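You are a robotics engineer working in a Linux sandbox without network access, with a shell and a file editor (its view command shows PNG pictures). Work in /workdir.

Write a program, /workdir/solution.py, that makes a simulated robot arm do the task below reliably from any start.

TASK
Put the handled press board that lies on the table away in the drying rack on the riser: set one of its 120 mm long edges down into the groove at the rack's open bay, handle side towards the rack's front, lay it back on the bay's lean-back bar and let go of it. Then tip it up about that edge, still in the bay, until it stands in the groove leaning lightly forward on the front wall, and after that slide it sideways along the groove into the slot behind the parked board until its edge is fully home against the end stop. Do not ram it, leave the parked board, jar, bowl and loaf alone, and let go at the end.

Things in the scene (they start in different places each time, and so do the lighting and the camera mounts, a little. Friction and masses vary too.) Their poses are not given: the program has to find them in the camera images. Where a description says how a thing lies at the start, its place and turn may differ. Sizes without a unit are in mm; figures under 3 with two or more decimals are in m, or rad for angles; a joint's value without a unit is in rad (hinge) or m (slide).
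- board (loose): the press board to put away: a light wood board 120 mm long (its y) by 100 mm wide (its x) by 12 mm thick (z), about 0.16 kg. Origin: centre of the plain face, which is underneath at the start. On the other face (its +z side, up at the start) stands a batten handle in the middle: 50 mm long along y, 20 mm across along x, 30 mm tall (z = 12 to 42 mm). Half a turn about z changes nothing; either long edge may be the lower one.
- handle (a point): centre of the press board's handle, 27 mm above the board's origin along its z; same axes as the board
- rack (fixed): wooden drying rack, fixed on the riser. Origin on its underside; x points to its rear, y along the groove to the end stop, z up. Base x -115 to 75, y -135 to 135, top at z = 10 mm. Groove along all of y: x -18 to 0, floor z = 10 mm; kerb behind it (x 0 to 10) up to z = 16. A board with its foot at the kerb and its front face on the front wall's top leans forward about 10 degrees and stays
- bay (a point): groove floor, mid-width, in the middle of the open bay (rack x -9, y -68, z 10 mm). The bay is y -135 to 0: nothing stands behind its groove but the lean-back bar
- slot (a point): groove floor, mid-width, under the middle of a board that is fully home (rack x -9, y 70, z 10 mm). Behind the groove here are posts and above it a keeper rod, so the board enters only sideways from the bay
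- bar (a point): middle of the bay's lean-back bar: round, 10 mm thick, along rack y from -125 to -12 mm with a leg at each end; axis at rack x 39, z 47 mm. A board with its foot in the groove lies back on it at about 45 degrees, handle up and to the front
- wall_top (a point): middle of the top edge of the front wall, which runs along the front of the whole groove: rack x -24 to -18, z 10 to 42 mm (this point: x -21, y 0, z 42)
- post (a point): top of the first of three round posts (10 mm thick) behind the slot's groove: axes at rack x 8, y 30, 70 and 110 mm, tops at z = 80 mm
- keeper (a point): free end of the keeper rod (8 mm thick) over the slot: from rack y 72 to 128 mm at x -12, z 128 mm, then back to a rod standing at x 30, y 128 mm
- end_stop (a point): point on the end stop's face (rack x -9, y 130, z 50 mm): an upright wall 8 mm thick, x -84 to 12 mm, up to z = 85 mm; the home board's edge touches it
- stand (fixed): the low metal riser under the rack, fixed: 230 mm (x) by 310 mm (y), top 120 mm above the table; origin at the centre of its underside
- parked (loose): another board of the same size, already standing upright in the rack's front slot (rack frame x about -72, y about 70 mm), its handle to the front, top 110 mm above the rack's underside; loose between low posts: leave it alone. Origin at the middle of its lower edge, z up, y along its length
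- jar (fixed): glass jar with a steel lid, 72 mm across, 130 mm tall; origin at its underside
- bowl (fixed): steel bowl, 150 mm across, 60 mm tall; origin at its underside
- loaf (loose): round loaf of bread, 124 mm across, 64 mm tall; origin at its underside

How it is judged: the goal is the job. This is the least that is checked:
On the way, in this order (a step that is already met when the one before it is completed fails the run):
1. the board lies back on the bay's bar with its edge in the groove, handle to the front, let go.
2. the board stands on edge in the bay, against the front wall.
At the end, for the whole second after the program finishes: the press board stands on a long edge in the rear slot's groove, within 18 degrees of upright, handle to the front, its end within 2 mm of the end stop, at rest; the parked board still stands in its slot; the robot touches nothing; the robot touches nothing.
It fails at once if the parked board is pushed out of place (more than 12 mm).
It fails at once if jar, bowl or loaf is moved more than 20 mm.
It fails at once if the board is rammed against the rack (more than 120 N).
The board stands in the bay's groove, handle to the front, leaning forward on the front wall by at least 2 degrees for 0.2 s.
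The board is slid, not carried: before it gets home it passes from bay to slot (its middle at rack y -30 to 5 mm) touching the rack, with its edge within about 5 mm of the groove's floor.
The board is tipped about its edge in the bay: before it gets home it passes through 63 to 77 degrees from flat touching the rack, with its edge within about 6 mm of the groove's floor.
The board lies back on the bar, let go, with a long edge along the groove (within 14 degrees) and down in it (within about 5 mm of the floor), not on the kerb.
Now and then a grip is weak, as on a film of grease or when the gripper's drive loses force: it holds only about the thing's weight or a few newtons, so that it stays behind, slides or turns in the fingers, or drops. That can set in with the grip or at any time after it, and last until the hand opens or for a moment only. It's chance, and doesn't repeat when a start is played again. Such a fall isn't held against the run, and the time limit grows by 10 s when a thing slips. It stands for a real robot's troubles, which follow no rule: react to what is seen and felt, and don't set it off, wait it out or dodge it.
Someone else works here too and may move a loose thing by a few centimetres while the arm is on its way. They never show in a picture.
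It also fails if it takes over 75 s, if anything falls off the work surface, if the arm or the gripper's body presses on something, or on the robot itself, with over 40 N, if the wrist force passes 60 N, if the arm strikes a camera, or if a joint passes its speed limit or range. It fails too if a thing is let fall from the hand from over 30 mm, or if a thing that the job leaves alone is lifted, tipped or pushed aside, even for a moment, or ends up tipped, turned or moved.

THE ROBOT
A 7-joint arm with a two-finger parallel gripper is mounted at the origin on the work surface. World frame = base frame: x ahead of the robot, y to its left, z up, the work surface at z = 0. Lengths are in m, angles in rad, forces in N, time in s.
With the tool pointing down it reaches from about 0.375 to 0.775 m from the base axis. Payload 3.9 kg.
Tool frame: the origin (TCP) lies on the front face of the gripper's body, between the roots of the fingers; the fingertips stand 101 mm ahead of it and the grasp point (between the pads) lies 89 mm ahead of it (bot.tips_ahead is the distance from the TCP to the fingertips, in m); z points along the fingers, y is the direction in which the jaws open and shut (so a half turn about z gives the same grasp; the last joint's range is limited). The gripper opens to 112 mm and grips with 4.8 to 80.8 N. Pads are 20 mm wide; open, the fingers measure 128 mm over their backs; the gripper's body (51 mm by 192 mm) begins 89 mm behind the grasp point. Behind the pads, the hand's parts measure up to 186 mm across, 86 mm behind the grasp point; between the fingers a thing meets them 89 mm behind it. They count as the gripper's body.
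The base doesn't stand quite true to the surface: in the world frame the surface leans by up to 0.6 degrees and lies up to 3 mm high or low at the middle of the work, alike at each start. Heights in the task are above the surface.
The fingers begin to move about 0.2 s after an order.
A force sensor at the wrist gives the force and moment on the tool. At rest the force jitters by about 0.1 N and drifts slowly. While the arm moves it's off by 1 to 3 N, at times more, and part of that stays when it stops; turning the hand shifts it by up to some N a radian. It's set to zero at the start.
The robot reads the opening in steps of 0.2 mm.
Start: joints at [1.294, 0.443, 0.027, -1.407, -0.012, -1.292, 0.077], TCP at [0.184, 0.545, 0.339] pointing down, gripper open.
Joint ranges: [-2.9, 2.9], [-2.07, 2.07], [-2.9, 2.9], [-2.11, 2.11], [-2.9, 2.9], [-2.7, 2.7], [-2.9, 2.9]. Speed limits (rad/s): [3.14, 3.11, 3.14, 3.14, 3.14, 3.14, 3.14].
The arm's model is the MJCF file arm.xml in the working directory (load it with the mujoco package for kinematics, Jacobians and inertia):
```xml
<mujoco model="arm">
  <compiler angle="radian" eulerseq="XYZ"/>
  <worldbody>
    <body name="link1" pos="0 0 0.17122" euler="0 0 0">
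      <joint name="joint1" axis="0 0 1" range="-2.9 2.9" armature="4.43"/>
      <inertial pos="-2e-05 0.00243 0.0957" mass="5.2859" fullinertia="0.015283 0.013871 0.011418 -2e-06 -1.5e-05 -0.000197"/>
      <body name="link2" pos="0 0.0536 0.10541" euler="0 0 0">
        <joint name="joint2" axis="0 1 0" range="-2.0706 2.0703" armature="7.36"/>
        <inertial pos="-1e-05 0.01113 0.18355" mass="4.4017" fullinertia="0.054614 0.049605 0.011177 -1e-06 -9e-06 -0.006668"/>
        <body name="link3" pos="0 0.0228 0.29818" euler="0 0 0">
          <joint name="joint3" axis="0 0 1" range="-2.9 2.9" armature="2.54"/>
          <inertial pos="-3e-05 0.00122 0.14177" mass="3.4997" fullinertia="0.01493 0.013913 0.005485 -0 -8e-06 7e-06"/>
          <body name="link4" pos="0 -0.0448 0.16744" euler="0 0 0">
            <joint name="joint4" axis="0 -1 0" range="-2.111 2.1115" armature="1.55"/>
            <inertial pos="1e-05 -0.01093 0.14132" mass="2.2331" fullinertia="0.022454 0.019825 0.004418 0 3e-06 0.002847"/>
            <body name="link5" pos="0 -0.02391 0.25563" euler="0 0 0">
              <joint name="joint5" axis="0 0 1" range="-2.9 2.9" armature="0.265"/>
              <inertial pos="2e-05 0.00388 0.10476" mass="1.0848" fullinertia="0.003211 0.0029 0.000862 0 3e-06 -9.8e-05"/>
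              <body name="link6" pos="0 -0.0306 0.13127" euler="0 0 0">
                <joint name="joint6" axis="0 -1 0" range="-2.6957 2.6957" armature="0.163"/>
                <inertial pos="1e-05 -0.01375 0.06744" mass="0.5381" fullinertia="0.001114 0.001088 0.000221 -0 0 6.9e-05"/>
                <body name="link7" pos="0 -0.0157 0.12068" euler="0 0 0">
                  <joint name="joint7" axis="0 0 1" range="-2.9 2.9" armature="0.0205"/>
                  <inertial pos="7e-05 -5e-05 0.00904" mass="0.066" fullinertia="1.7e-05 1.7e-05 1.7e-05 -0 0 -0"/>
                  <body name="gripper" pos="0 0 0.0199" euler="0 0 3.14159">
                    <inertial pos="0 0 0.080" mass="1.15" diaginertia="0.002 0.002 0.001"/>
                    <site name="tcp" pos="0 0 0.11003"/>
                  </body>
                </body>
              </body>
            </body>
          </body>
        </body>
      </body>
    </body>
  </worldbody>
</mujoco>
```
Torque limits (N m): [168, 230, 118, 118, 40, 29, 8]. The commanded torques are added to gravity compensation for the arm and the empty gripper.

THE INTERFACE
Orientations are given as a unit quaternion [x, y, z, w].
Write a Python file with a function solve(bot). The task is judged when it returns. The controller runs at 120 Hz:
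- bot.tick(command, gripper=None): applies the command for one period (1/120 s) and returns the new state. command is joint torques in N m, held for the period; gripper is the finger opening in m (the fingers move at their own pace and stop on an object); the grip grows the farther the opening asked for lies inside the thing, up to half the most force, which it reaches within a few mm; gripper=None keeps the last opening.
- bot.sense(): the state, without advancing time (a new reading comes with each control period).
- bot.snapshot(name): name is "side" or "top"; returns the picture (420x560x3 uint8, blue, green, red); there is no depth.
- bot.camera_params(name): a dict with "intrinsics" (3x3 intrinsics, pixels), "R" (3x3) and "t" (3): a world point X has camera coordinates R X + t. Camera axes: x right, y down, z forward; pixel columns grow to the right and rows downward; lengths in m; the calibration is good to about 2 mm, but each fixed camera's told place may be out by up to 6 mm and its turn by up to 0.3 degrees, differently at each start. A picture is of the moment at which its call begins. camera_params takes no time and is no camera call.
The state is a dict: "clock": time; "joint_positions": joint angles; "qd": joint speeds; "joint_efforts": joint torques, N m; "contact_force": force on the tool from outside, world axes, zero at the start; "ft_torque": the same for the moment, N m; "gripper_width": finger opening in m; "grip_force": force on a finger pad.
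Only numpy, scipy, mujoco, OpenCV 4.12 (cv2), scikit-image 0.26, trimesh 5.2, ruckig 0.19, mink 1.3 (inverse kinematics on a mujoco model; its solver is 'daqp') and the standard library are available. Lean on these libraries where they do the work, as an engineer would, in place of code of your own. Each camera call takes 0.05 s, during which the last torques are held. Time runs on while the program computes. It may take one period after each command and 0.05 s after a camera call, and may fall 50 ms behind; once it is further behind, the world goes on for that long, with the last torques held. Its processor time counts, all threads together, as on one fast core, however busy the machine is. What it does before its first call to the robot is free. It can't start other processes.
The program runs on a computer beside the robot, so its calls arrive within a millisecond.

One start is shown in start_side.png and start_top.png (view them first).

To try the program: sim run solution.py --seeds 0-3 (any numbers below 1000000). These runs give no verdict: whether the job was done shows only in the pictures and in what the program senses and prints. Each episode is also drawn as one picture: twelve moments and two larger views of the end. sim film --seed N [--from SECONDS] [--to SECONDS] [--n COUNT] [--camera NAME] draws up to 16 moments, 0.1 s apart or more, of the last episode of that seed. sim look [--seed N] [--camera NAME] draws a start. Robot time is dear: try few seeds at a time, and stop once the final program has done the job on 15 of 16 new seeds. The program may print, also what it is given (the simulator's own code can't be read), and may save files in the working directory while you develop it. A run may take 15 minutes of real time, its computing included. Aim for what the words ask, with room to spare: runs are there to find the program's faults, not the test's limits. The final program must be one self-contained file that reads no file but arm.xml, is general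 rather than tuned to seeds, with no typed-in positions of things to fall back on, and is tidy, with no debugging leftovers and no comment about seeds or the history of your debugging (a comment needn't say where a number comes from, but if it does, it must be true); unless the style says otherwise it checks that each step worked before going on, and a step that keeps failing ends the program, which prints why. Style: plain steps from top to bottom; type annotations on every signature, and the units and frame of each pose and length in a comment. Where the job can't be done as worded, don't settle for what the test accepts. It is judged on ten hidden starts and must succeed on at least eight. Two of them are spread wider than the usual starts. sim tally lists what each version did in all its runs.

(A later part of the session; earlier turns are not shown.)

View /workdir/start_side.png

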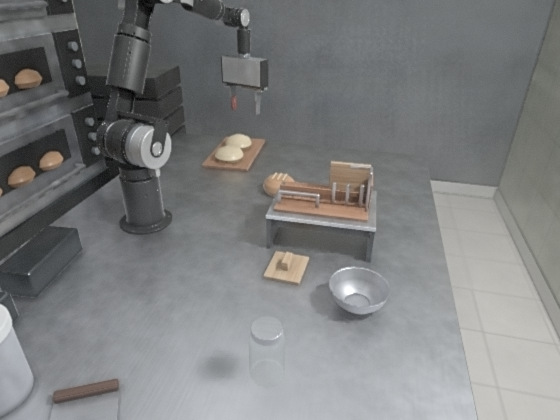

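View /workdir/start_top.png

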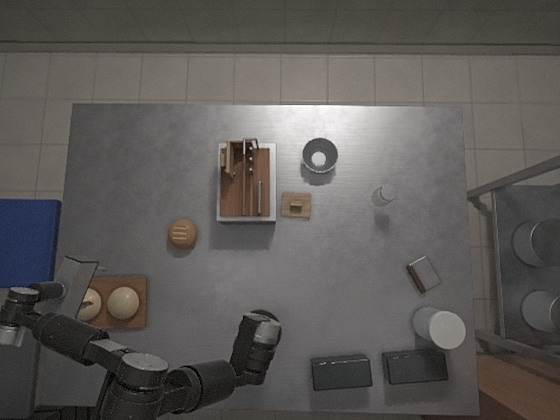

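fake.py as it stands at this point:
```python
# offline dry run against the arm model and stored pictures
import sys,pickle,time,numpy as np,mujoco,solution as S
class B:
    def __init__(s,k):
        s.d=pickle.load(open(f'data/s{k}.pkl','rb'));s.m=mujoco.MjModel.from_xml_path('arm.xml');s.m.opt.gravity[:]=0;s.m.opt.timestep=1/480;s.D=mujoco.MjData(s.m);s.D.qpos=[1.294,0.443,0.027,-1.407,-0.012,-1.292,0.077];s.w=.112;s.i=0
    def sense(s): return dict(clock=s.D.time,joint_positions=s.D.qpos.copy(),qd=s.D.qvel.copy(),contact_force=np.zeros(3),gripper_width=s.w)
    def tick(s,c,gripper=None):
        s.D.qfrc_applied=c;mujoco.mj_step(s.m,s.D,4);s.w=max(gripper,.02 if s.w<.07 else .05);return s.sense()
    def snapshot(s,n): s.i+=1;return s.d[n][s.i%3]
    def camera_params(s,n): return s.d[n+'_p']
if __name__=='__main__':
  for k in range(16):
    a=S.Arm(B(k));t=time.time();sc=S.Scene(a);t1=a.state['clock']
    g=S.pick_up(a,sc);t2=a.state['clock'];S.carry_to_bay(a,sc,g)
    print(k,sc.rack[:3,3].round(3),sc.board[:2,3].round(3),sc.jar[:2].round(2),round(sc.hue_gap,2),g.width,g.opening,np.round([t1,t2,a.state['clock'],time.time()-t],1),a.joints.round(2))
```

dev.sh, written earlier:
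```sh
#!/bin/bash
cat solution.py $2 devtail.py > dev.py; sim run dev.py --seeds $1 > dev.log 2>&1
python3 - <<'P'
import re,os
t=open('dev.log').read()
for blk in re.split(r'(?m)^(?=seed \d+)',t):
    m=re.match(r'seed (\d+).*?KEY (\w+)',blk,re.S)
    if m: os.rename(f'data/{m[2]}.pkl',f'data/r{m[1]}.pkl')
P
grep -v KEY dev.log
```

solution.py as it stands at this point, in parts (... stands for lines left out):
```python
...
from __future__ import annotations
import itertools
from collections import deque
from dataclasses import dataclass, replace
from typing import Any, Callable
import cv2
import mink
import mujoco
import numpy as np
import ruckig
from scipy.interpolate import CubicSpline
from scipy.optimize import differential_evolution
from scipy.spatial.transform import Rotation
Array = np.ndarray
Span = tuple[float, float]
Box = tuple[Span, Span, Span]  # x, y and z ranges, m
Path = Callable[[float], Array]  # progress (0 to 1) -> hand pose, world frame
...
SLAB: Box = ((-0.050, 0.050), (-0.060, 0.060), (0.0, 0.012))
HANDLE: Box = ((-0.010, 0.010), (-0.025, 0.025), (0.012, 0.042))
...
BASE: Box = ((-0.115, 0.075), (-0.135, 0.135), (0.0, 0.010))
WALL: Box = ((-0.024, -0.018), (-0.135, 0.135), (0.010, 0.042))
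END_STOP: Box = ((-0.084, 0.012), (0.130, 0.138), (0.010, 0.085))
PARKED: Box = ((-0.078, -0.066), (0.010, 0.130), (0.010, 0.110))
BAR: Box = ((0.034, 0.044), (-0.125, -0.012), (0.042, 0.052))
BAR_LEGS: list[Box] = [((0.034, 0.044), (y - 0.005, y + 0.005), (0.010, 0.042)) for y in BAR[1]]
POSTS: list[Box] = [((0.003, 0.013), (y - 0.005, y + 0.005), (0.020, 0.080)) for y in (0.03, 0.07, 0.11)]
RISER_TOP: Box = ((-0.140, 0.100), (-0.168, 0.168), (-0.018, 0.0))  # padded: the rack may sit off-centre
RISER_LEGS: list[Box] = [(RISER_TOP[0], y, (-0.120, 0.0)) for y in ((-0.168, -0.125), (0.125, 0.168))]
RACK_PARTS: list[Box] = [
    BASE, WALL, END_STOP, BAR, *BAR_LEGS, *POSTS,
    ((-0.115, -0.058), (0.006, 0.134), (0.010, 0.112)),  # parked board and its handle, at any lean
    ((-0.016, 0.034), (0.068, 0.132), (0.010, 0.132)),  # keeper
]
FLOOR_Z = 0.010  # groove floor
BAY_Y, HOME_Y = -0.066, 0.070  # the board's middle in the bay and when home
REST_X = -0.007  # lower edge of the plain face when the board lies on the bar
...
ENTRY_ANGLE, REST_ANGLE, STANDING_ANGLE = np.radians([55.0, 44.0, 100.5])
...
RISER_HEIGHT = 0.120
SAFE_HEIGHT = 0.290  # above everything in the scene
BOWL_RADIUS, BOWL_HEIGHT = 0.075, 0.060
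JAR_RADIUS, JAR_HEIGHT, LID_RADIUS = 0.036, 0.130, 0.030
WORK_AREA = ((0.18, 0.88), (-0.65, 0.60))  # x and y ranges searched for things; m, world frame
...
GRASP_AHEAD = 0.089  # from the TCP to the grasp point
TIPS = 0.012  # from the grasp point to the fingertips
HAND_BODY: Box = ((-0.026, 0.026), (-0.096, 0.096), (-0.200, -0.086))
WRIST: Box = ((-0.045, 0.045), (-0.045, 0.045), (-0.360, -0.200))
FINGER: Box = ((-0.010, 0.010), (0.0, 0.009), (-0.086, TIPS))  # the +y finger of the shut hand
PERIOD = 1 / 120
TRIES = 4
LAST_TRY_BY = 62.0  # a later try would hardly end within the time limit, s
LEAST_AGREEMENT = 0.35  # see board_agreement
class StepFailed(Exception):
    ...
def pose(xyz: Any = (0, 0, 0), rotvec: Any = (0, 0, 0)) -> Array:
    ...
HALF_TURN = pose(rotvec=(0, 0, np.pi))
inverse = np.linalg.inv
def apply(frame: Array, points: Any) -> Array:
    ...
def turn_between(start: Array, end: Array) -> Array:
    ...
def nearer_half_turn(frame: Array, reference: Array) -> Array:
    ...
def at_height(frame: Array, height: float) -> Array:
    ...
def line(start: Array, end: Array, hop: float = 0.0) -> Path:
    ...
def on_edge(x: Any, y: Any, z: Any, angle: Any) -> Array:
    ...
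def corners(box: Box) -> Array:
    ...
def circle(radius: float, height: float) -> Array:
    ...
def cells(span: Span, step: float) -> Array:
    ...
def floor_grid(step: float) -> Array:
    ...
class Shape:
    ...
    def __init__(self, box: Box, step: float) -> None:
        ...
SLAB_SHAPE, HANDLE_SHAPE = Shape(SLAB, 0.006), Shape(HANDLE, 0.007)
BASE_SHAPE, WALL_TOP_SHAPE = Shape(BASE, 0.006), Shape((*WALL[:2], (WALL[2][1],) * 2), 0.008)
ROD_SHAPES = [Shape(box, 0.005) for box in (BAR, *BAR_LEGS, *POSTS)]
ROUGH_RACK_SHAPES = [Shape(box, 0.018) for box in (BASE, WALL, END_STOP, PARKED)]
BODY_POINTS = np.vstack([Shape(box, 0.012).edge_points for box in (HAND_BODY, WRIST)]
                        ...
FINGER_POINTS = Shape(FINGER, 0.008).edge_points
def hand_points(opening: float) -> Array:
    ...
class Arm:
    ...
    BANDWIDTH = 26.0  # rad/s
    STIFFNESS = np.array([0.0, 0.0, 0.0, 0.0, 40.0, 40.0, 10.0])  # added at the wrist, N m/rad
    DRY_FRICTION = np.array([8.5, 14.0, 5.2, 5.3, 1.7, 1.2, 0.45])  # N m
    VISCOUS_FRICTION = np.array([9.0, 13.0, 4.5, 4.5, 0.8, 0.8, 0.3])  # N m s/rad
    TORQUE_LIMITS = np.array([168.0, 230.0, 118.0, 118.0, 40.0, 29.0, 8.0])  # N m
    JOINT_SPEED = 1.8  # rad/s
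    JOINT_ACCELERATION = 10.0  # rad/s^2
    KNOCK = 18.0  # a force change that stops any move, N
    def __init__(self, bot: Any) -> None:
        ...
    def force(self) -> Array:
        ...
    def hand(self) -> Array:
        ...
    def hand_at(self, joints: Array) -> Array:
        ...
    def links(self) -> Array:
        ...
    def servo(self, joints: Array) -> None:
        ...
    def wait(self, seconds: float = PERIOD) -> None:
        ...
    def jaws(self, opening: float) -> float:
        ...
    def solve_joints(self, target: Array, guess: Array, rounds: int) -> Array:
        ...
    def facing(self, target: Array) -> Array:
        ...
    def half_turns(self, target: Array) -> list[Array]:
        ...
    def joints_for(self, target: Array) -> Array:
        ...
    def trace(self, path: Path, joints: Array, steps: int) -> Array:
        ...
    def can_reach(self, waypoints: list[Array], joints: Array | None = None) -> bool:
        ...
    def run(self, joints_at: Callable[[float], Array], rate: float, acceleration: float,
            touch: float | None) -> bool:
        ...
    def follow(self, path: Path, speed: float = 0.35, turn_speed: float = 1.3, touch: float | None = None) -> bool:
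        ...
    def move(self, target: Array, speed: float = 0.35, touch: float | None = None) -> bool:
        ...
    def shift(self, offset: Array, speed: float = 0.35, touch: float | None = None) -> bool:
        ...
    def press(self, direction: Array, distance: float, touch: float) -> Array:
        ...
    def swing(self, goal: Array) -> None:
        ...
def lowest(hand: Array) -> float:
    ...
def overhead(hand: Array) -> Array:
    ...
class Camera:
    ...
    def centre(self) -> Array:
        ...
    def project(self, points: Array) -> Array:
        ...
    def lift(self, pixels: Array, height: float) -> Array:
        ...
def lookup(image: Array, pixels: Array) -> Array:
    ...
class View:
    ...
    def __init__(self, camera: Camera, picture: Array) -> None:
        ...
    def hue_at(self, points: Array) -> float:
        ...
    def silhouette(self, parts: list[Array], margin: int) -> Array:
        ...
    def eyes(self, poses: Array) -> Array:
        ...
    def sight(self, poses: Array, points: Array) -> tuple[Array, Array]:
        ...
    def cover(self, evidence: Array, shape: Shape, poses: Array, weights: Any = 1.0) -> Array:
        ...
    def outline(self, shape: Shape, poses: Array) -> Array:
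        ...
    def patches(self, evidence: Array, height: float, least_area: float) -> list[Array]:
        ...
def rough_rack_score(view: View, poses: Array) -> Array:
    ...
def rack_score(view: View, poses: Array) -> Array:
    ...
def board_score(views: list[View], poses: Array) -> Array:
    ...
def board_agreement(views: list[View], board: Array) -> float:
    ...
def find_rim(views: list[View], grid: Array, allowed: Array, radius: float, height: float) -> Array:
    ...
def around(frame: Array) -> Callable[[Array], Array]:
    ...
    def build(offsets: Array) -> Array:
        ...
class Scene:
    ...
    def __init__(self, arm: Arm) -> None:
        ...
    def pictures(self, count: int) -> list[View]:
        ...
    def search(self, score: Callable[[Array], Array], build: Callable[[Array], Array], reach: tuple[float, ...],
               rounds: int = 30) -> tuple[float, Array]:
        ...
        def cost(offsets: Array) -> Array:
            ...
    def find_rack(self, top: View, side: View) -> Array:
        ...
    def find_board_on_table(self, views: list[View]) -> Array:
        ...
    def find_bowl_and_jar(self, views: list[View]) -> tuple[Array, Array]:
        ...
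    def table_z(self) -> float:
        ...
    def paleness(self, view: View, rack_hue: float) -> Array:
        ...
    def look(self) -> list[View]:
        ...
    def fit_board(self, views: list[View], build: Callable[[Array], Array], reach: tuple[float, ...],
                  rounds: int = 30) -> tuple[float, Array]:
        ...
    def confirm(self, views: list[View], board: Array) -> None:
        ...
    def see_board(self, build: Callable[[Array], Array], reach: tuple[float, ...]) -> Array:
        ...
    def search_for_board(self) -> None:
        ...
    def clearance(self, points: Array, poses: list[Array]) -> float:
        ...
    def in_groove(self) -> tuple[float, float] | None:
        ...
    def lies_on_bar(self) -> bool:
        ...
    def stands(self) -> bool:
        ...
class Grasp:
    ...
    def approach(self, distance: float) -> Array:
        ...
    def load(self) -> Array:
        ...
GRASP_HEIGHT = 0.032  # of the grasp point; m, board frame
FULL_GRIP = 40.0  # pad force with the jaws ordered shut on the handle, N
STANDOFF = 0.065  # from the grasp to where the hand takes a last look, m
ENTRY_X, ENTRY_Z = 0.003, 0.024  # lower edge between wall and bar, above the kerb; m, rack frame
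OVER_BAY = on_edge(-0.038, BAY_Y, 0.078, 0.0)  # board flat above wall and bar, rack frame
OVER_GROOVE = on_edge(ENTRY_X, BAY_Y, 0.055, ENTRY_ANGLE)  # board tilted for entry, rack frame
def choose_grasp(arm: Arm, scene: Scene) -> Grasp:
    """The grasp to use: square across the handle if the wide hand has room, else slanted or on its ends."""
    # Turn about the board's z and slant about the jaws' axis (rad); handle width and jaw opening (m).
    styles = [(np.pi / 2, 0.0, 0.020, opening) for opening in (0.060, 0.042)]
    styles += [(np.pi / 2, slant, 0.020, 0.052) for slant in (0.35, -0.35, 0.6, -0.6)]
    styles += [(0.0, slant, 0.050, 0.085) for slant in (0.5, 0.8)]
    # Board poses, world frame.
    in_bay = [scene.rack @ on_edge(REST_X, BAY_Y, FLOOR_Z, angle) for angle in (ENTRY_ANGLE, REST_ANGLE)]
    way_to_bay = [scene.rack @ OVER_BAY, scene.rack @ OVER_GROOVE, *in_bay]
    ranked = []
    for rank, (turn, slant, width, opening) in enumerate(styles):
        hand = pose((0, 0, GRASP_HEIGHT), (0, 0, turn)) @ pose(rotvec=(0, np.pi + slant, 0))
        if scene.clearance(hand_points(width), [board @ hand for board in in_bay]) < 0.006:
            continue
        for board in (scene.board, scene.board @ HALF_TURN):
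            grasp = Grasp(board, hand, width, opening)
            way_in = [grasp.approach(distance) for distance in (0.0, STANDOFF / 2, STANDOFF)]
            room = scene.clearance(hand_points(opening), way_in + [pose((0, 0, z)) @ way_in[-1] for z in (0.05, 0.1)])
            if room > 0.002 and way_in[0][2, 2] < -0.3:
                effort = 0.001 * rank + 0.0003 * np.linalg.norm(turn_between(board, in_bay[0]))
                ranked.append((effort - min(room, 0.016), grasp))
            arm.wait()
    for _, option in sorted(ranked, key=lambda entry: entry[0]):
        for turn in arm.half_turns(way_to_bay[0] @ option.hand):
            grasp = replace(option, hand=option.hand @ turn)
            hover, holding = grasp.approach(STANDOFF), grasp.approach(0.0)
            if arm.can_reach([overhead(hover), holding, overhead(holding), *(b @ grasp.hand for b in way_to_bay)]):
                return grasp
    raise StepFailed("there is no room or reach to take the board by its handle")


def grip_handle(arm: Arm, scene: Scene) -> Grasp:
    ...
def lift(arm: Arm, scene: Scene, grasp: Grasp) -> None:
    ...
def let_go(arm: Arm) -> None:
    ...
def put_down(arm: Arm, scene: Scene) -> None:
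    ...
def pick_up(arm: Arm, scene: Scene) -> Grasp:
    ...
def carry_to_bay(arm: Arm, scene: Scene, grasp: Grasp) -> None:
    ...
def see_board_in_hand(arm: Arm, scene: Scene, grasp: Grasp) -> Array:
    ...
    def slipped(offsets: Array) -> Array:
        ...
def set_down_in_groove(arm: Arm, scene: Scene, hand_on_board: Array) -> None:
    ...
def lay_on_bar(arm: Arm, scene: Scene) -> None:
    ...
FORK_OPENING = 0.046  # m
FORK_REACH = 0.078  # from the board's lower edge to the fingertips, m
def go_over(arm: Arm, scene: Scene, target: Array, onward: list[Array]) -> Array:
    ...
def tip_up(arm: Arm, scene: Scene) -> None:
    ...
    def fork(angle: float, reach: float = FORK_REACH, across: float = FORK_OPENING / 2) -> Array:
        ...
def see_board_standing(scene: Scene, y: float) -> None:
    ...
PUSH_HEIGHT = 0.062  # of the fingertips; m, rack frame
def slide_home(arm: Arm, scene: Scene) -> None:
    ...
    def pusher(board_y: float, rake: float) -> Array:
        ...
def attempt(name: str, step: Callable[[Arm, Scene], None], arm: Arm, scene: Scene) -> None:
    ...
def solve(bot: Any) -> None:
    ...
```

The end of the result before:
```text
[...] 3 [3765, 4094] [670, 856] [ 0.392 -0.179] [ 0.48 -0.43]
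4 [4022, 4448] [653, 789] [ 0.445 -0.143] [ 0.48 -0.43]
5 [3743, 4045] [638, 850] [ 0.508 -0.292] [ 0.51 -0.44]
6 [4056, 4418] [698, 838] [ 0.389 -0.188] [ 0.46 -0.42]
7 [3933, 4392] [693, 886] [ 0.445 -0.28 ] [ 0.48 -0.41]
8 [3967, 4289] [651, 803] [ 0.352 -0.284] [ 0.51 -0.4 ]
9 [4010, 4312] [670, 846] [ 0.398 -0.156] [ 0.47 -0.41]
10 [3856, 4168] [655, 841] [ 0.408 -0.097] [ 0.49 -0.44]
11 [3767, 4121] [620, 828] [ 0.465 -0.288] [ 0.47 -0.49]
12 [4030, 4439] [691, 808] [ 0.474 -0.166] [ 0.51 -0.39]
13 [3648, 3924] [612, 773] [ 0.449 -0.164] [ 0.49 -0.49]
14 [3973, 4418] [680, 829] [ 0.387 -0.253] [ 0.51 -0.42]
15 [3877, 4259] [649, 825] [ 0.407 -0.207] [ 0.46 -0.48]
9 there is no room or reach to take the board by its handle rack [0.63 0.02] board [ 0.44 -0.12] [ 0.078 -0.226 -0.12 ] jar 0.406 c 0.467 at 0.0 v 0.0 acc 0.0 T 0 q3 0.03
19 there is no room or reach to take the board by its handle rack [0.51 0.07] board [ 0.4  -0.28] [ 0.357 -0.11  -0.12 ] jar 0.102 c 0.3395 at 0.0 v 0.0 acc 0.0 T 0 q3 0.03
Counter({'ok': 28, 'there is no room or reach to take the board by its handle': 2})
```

```bash
cd /workdir; cat > mc2.py <<'E'
import fake,sys,numpy as np
from solution import *
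a=Arm(fake.B(0));sc=Scene(a);Arm.wait=lambda s,t=0:None
rng=np.random.default_rng(1);U=rng.uniform;bad=0;N=300;import collections;C=collections.Counter()
for i in range(N):
    sc.rack=pose((U(.47,.65),U(-.03,.28),.12),(0,0,np.radians(U(-108,-72))))
    while True:
        sc.bowl=np.array([U(.6,.75),U(-.37,-.18),0]);sc.jar=np.array([U(.42,.62),U(-.52,-.36),0]);sc.board=pose((U(.32,.6),U(-.38,-.06),0),(0,0,U(-3.14,3.14)))
        c=sc.clearance(SLAB_SHAPE.edge_points,[pose((0,0,z))@sc.board for z in(0,.11)])
        if -.005<c<.04 and np.hypot(*sc.board[:2,3])>.37:break
    try: g=choose_grasp(a,sc);C[g.width,round(float(np.arccos(-g.hand[2,2]*.999999)),2)]+=1
    except StepFailed: bad+=1;print(sc.board[:2,3].round(2),apply(inverse(sc.rack),sc.board[:3,3]).round(2),np.linalg.norm(sc.jar-sc.board[:3,3]).round(3),round(c,3))
print(bad,N,C)
E
OMP_NUM_THREADS=1 python3 mc2.py; sed -i 's/for slant in (0.35, -0.35, 0.6, -0.6)/for slant in (0.35, -0.35, 0.6, -0.6, 0.85, -0.85)/; s/for slant in (0.5, 0.8)/for slant in (0.5, 0.3, 0.8)/' solution.py; OMP_NUM_THREADS=1 python3 mc2.py
```

```text
[ 0.39 -0.26] [ 0.44  0.01 -0.12] 0.117 0.021
[ 0.45 -0.36] [ 0.43 -0.19 -0.12] 0.031 -0.004
[ 0.39 -0.31] [ 0.46 -0.19 -0.12] 0.089 0.002
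[ 0.44 -0.37] [ 0.42  0.05 -0.12] 0.014 0.002
[ 0.41 -0.25] [ 0.34 -0.07 -0.12] 0.12 0.034
[ 0.36 -0.12] [ 0.09 -0.24 -0.12] 0.415 0.019
[ 0.53 -0.37] [ 0.63 -0.09 -0.12] 0.014 0.007
7 300 Counter({(0.02, 0.0): 230, (0.05, 0.5): 35, (0.02, 0.35): 23, (0.02, 0.6): 4, (0.05, 0.8): 1})
[ 0.45 -0.36] [ 0.43 -0.19 -0.12] 0.031 -0.004
[ 0.44 -0.37] [ 0.42  0.05 -0.12] 0.014 0.002
[ 0.53 -0.37] [ 0.63 -0.09 -0.12] 0.014 0.007
3 300 Counter({(0.02, 0.0): 231, (0.05, 0.5): 31, (0.02, 0.35): 23, (0.05, 0.3): 8, (0.02, 0.6): 3, (0.02, 0.85): 1})
```

```bash
cd /workdir; python3 - <<'E'
import fake
from solution import *
a=Arm(fake.B(0));sc=Scene(a)
in_bay=[sc.rack@on_edge(REST_X,BAY_Y,FLOOR_Z,x) for x in(ENTRY_ANGLE,REST_ANGLE)]
for t,w,ss in((np.pi/2,.02,(0,.35,-.35,.6,-.6,.85,-.85)),(0,.05,(.3,.35,.5,.8))):
  for s in ss:
    h=pose((0,0,GRASP_HEIGHT),(0,0,t))@pose(rotvec=(0,np.pi+s,0));print(w,s,[round(1e3*sc.clearance(p,[b@h for b in in_bay]),1) for p in(hand_points(w),hand_points(w+.016),BODY_POINTS)])
E
```

```text
0.02 0 [11.6, 4.5, 33.6]
0.02 0.35 [2.4, 2.4, 2.4]
0.02 -0.35 [11.1, 3.2, 23.8]
0.02 0.6 [-14.1, -14.1, -14.1]
0.02 -0.6 [11.1, 3.2, 15.1]
0.02 0.85 [-26.8, -26.8, -26.8]
0.02 -0.85 [9.8, 3.1, 9.8]
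0.05 0.3 [9.3, 9.3, 9.3]
0.05 0.35 [12.9, 12.9, 12.9]
0.05 0.5 [15.6, 15.6, 22.8]
0.05 0.8 [14.9, 14.9, 40.6]
```

```bash
cd /workdir; sed -i 's/for slant in (0.5, 0.3, 0.8)/for slant in (0.5, 0.35, 0.8)/' solution.py; sim run solution.py --seeds 100-103 | tee f1.log; sim run solution.py --seeds 104-107 | tee f2.log
```

```text
seed 100: ran (45.25 s)
  peaks (forces smoothed over 0.04 s; joint_speed as a share of its limit): {'wrist_N': 5.99, 'joint_speed': 0.58}
  printed:
    20.8 s: lay the board on the bar: done
    32.2 s: tip the board up: done
    43.6 s: slide the board home: done
seed 101: ran (45.08 s)
  peaks (forces smoothed over 0.04 s; joint_speed as a share of its limit): {'wrist_N': 11.97, 'joint_speed': 0.58}
  printed:
    20.9 s: lay the board on the bar: done
    31.9 s: tip the board up: done
    43.5 s: slide the board home: done
seed 102: ran (44.59 s)
  peaks (forces smoothed over 0.04 s; joint_speed as a share of its limit): {'wrist_N': 6.2, 'joint_speed': 0.57}; upsets: ['board was moved 26 mm at 4.8 s']
  printed:
    The board has been moved; following it.
    21.2 s: lay the board on the bar: done
    31.9 s: tip the board up: done
    43.0 s: slide the board home: done
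seed 103: ran (44.34 s)
  peaks (forces smoothed over 0.04 s; joint_speed as a share of its limit): {'wrist_N': 5.47, 'joint_speed': 0.49}; upsets: ['board was moved 18 mm at 4.9 s']
  printed:
    The board has been moved; following it.
    21.2 s: lay the board on the bar: done
    31.5 s: tip the board up: done
    42.7 s: slide the board home: done
seed 100 drawn, picture: /workdir/pics/film_44_100.png
seed 101 drawn, picture: /workdir/pics/film_44_101.png
seed 102 drawn, picture: /workdir/pics/film_44_102.png
seed 103 drawn, picture: /workdir/pics/film_44_103.png
4 run
seed 104: ran (44.59 s)
  peaks (forces smoothed over 0.04 s; joint_speed as a share of its limit): {'wrist_N': 8.03, 'joint_speed': 0.57}
  printed:
    20.6 s: lay the board on the bar: done
    31.2 s: tip the board up: done
    43.0 s: slide the board home: done
seed 105: ran (44.67 s)
  peaks (forces smoothed over 0.04 s; joint_speed as a share of its limit): {'wrist_N': 6.07, 'joint_speed': 0.49}; upsets: ['board was moved 29 mm at 5.1 s']
  printed:
    The board has been moved; following it.
    21.6 s: lay the board on the bar: done
    32.1 s: tip the board up: done
    43.1 s: slide the board home: done
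seed 106: ran (44.54 s)
  peaks (forces smoothed over 0.04 s; joint_speed as a share of its limit): {'wrist_N': 5.26, 'joint_speed': 0.49}
  printed:
    20.4 s: lay the board on the bar: done
    31.5 s: tip the board up: done
    42.9 s: slide the board home: done
seed 107: ran (45.35 s)
  peaks (forces smoothed over 0.04 s; joint_speed as a share of its limit): {'wrist_N': 5.71, 'joint_speed': 0.56}
  printed:
    21.1 s: lay the board on the bar: done
    32.4 s: tip the board up: done
    43.8 s: slide the board home: done
seed 104 drawn, picture: /workdir/pics/film_48_104.png
seed 105 drawn, picture: /workdir/pics/film_48_105.png
seed 106 drawn, picture: /workdir/pics/film_48_106.png
seed 107 drawn, picture: /workdir/pics/film_48_107.png
4 run
```

```bash
cd /workdir; sim run solution.py --seeds 108-111 | tee f3.log; sim run solution.py --seeds 112-115 | tee f4.log
```

View /workdir/pics/film_44_101.png

```text
seed 108: ran (45.45 s)
  peaks (forces smoothed over 0.04 s; joint_speed as a share of its limit): {'wrist_N': 6.45, 'joint_speed': 0.49}; upsets: ['board was moved 27 mm at 5.0 s']
  printed:
    The board has been moved; following it.
    21.8 s: lay the board on the bar: done
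    32.6 s: tip the board up: done
    43.9 s: slide the board home: done
seed 109: ran (44.78 s)
  peaks (forces smoothed over 0.04 s; joint_speed as a share of its limit): {'wrist_N': 6.25, 'joint_speed': 0.57}
  printed:
    21.0 s: lay the board on the bar: done
    32.2 s: tip the board up: done
    43.2 s: slide the board home: done
seed 110: ran (45.68 s)
  peaks (forces smoothed over 0.04 s; joint_speed as a share of its limit): {'wrist_N': 7.47, 'joint_speed': 0.5}
  printed:
    20.9 s: lay the board on the bar: done
    31.8 s: tip the board up: done
    44.1 s: slide the board home: done
seed 111: ran (44.72 s)
  peaks (forces smoothed over 0.04 s; joint_speed as a share of its limit): {'wrist_N': 5.09, 'joint_speed': 0.49}
  printed:
    20.8 s: lay the board on the bar: done
    31.8 s: tip the board up: done
    43.1 s: slide the board home: done
seed 108 drawn, picture: /workdir/pics/film_52_108.png
seed 109 drawn, picture: /workdir/pics/film_52_109.png
seed 110 drawn, picture: /workdir/pics/film_52_110.png
seed 111 drawn, picture: /workdir/pics/film_52_111.png
4 run
seed 112: ran (43.19 s)
  peaks (forces smoothed over 0.04 s; joint_speed as a share of its limit): {'wrist_N': 6.53, 'joint_speed': 0.57}
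  printed:
    19.9 s: lay the board on the bar: done
    30.3 s: tip the board up: done
    41.6 s: slide the board home: done
seed 113: ran (43.54 s)
  peaks (forces smoothed over 0.04 s; joint_speed as a share of its limit): {'wrist_N': 6.37, 'joint_speed': 0.55}
  printed:
    20.3 s: lay the board on the bar: done
    31.0 s: tip the board up: done
    41.9 s: slide the board home: done
seed 114: ran (45.07 s)
  peaks (forces smoothed over 0.04 s; joint_speed as a share of its limit): {'wrist_N': 7.94, 'joint_speed': 0.49}
  printed:
    20.5 s: lay the board on the bar: done
    31.5 s: tip the board up: done
    43.5 s: slide the board home: done
seed 115: ran (44.57 s)
  peaks (forces smoothed over 0.04 s; joint_speed as a share of its limit): {'wrist_N': 7.67, 'joint_speed': 0.51}
  printed:
    20.8 s: lay the board on the bar: done
    31.8 s: tip the board up: done
    43.0 s: slide the board home: done
seed 112 drawn, picture: /workdir/pics/film_56_112.png
seed 113 drawn, picture: /workdir/pics/film_56_113.png
seed 114 drawn, picture: /workdir/pics/film_56_114.png
seed 115 drawn, picture: /workdir/pics/film_56_115.png
4 run
```

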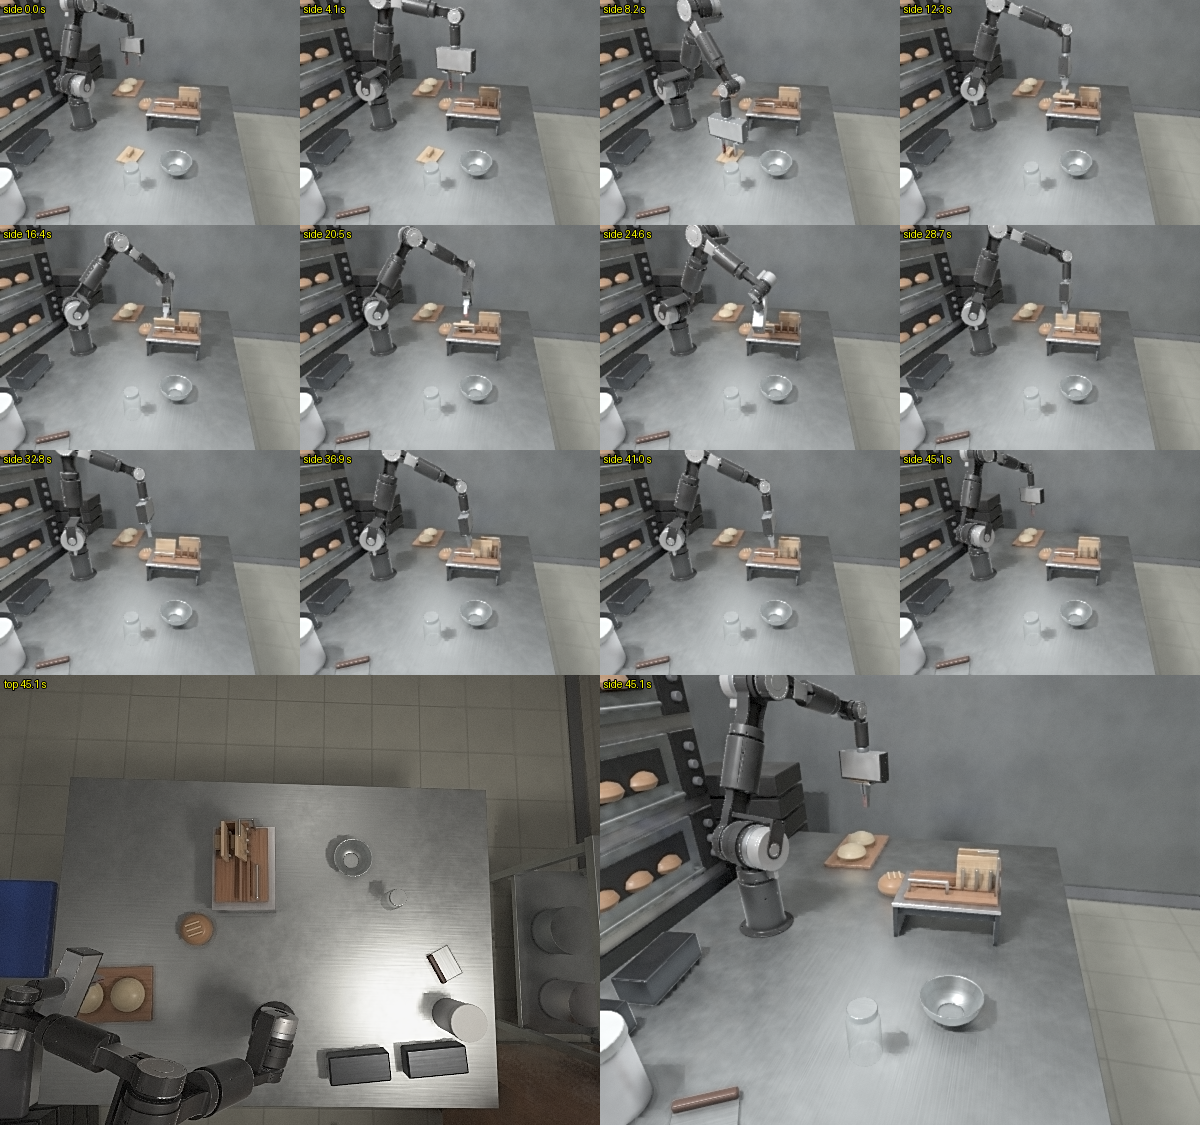

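```bash
cd /workdir; python3 - <<'E'
import cv2,glob,numpy as np
t=[]
for s in range(100,116):
    im=cv2.imread(glob.glob(f'pics/film_*_{s}.png')[0])
    a=cv2.resize(im[795:945,160:320],None,fx=2,fy=2,interpolation=cv2.INTER_CUBIC)[:,40:290];b=cv2.resize(im[825:975,870:1030],None,fx=2,fy=2,interpolation=cv2.INTER_CUBIC)[:,40:300]
    x=np.hstack([a,b]);cv2.putText(x,str(s),(4,20),0,.7,(0,255,255),2);t.append(x)
cv2.imwrite('ends.png',np.vstack([np.hstack(t[i:i+4]) for i in range(0,16,4)]))
E
sim tally; mkdir -p dev; mv t?.py mc*.py mc?.log fake.py replay.py reach.py fric.py plot.py seen.py vis.py probe.* d.py drop.py dev.py dev.sh dev.log devtail.py f?.log o?.png z*.png m_*.png p1.png plot.png seen.png data dev/; rm -rf __pycache__; ls; grep -n "open(\|seed\|from_file" solution.py
```

View /workdir/ends.png

```text
versions 1-3: 19 runs
version 4, dev.py: 1 runs, on seeds 0; peak wrist force 12 N, highest fall 0 mm, largest shift of a thing to be left alone 0 mm
version 5, dev.py: 4 runs, on seeds 1-3,10; peak wrist force 10 N, highest fall 0 mm, largest shift of a thing to be left alone 0 mm
version 6, dev.py: 6 runs, on seeds 2,4-8; peak wrist force 14 N, highest fall 0 mm, largest shift of a thing to be left alone 0 mm
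version 7, dev.py: 1 runs, on seeds 9; peak wrist force 9 N, highest fall 160 mm, largest shift of a thing to be left alone 0 mm
version 8, dev.py: 1 runs, on seeds 11; peak wrist force 24 N, highest fall 18 mm, largest shift of a thing to be left alone 0 mm
version 9, dev.py: 1 runs, on seeds 12; peak wrist force 9 N, highest fall 13 mm, largest shift of a thing to be left alone 0 mm
version 10, dev.py: 1 runs, on seeds 13; peak wrist force 8 N, highest fall 11 mm, largest shift of a thing to be left alone 0 mm
version 11, dev.py: 1 runs, on seeds 11; peak wrist force 14 N, highest fall 0 mm, largest shift of a thing to be left alone 0 mm
version 12, dev.py: 2 runs, on seeds 9,14; peak wrist force 63 N, highest fall 44 mm, largest shift of a thing to be left alone 0 mm
version 13, dev.py: 1 runs, on seeds 15; peak wrist force 6 N, highest fall 19 mm, largest shift of a thing to be left alone 0 mm
version 14, dev.py: 2 runs, on seeds 9,14; peak wrist force 17 N, highest fall 43 mm, largest shift of a thing to be left alone 0 mm
version 15, solution.py as it stands: 16 runs, on seeds 100-115; peak wrist force 12 N, highest fall 0 mm, largest shift of a thing to be left alone 0 mm
arm.xml
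dev
ends.png
pics
solution.py
start_side.png
start_top.png
198:        spec = mujoco.MjSpec.from_file("arm.xml")
```

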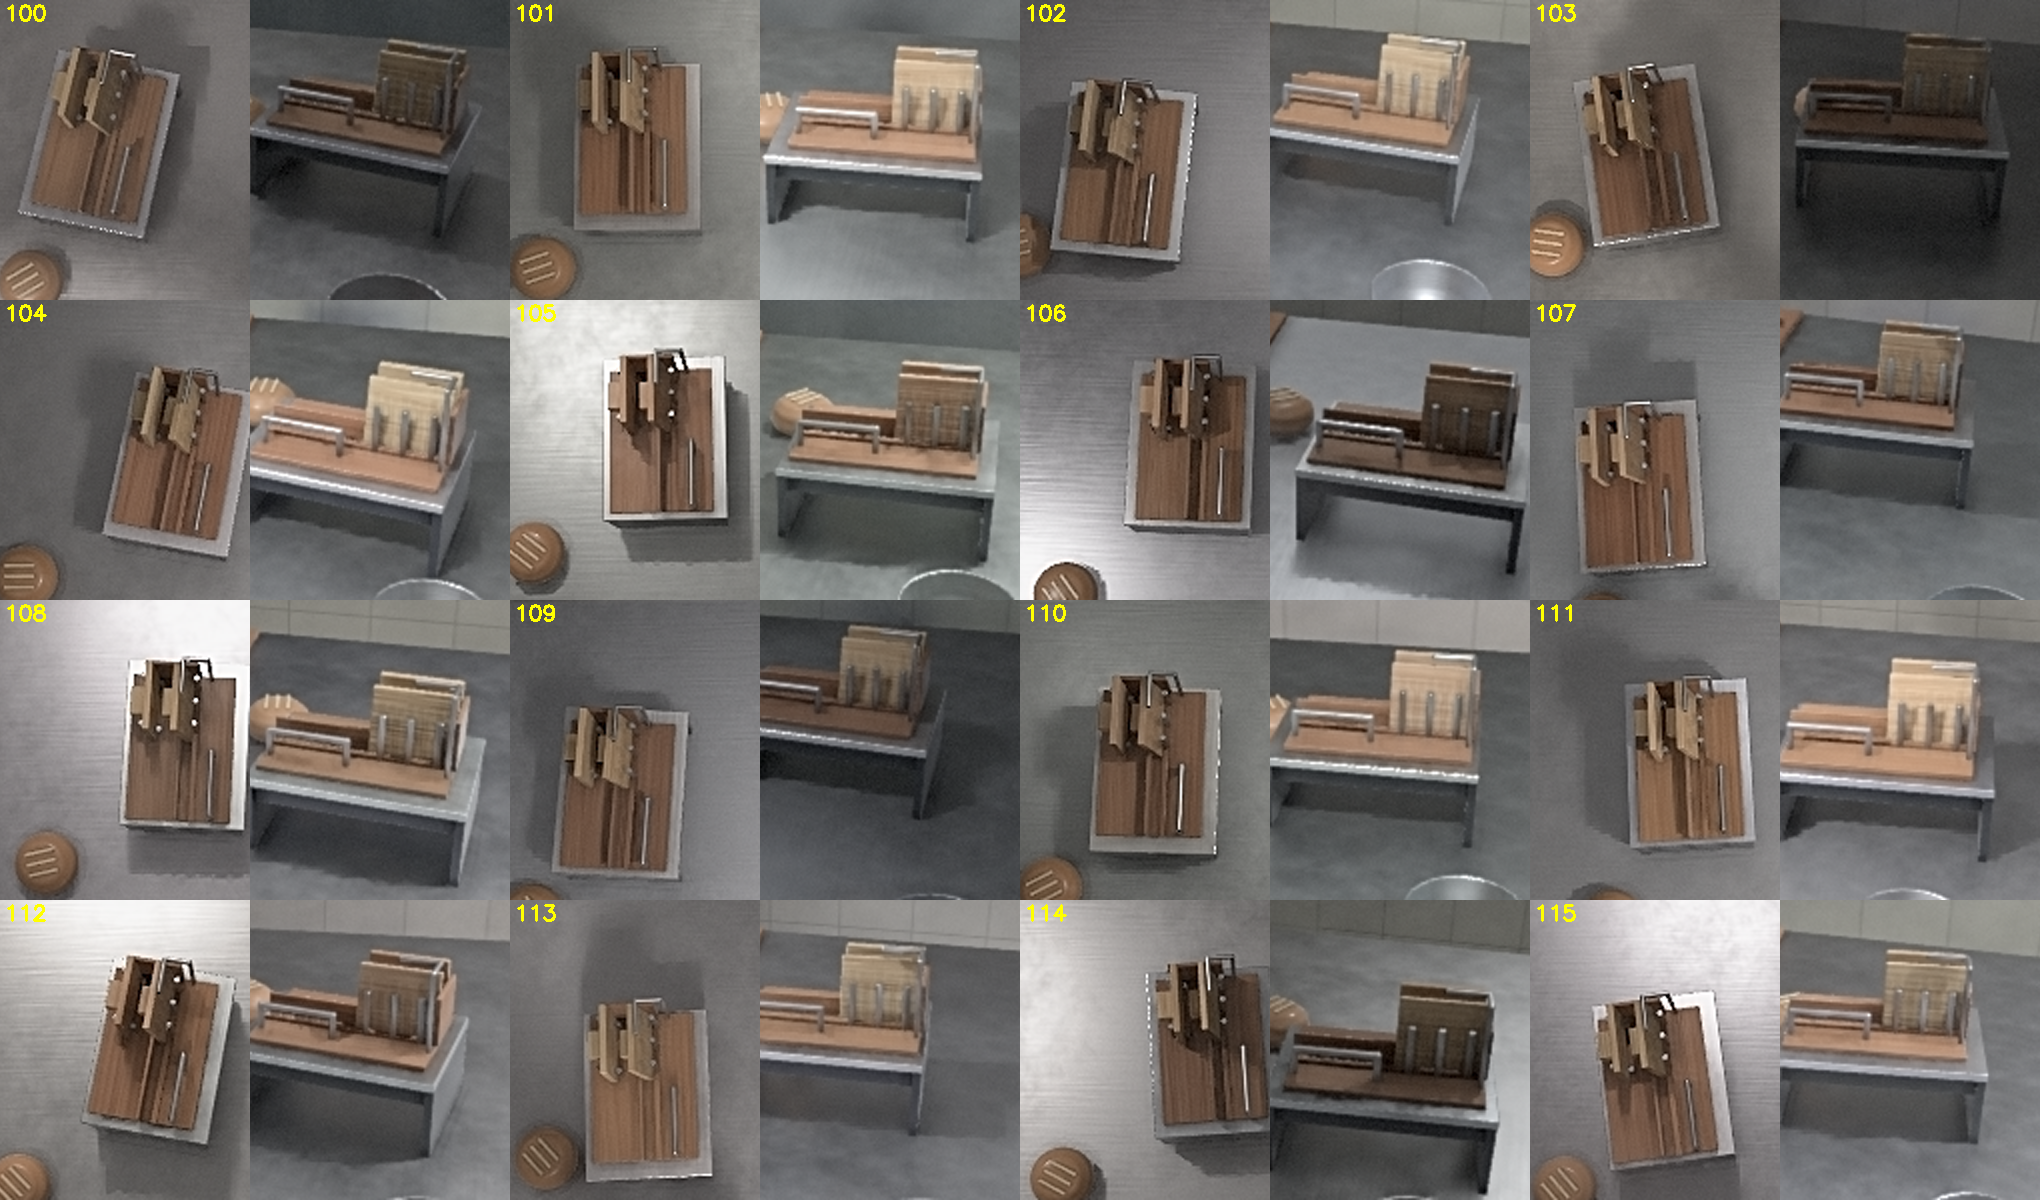

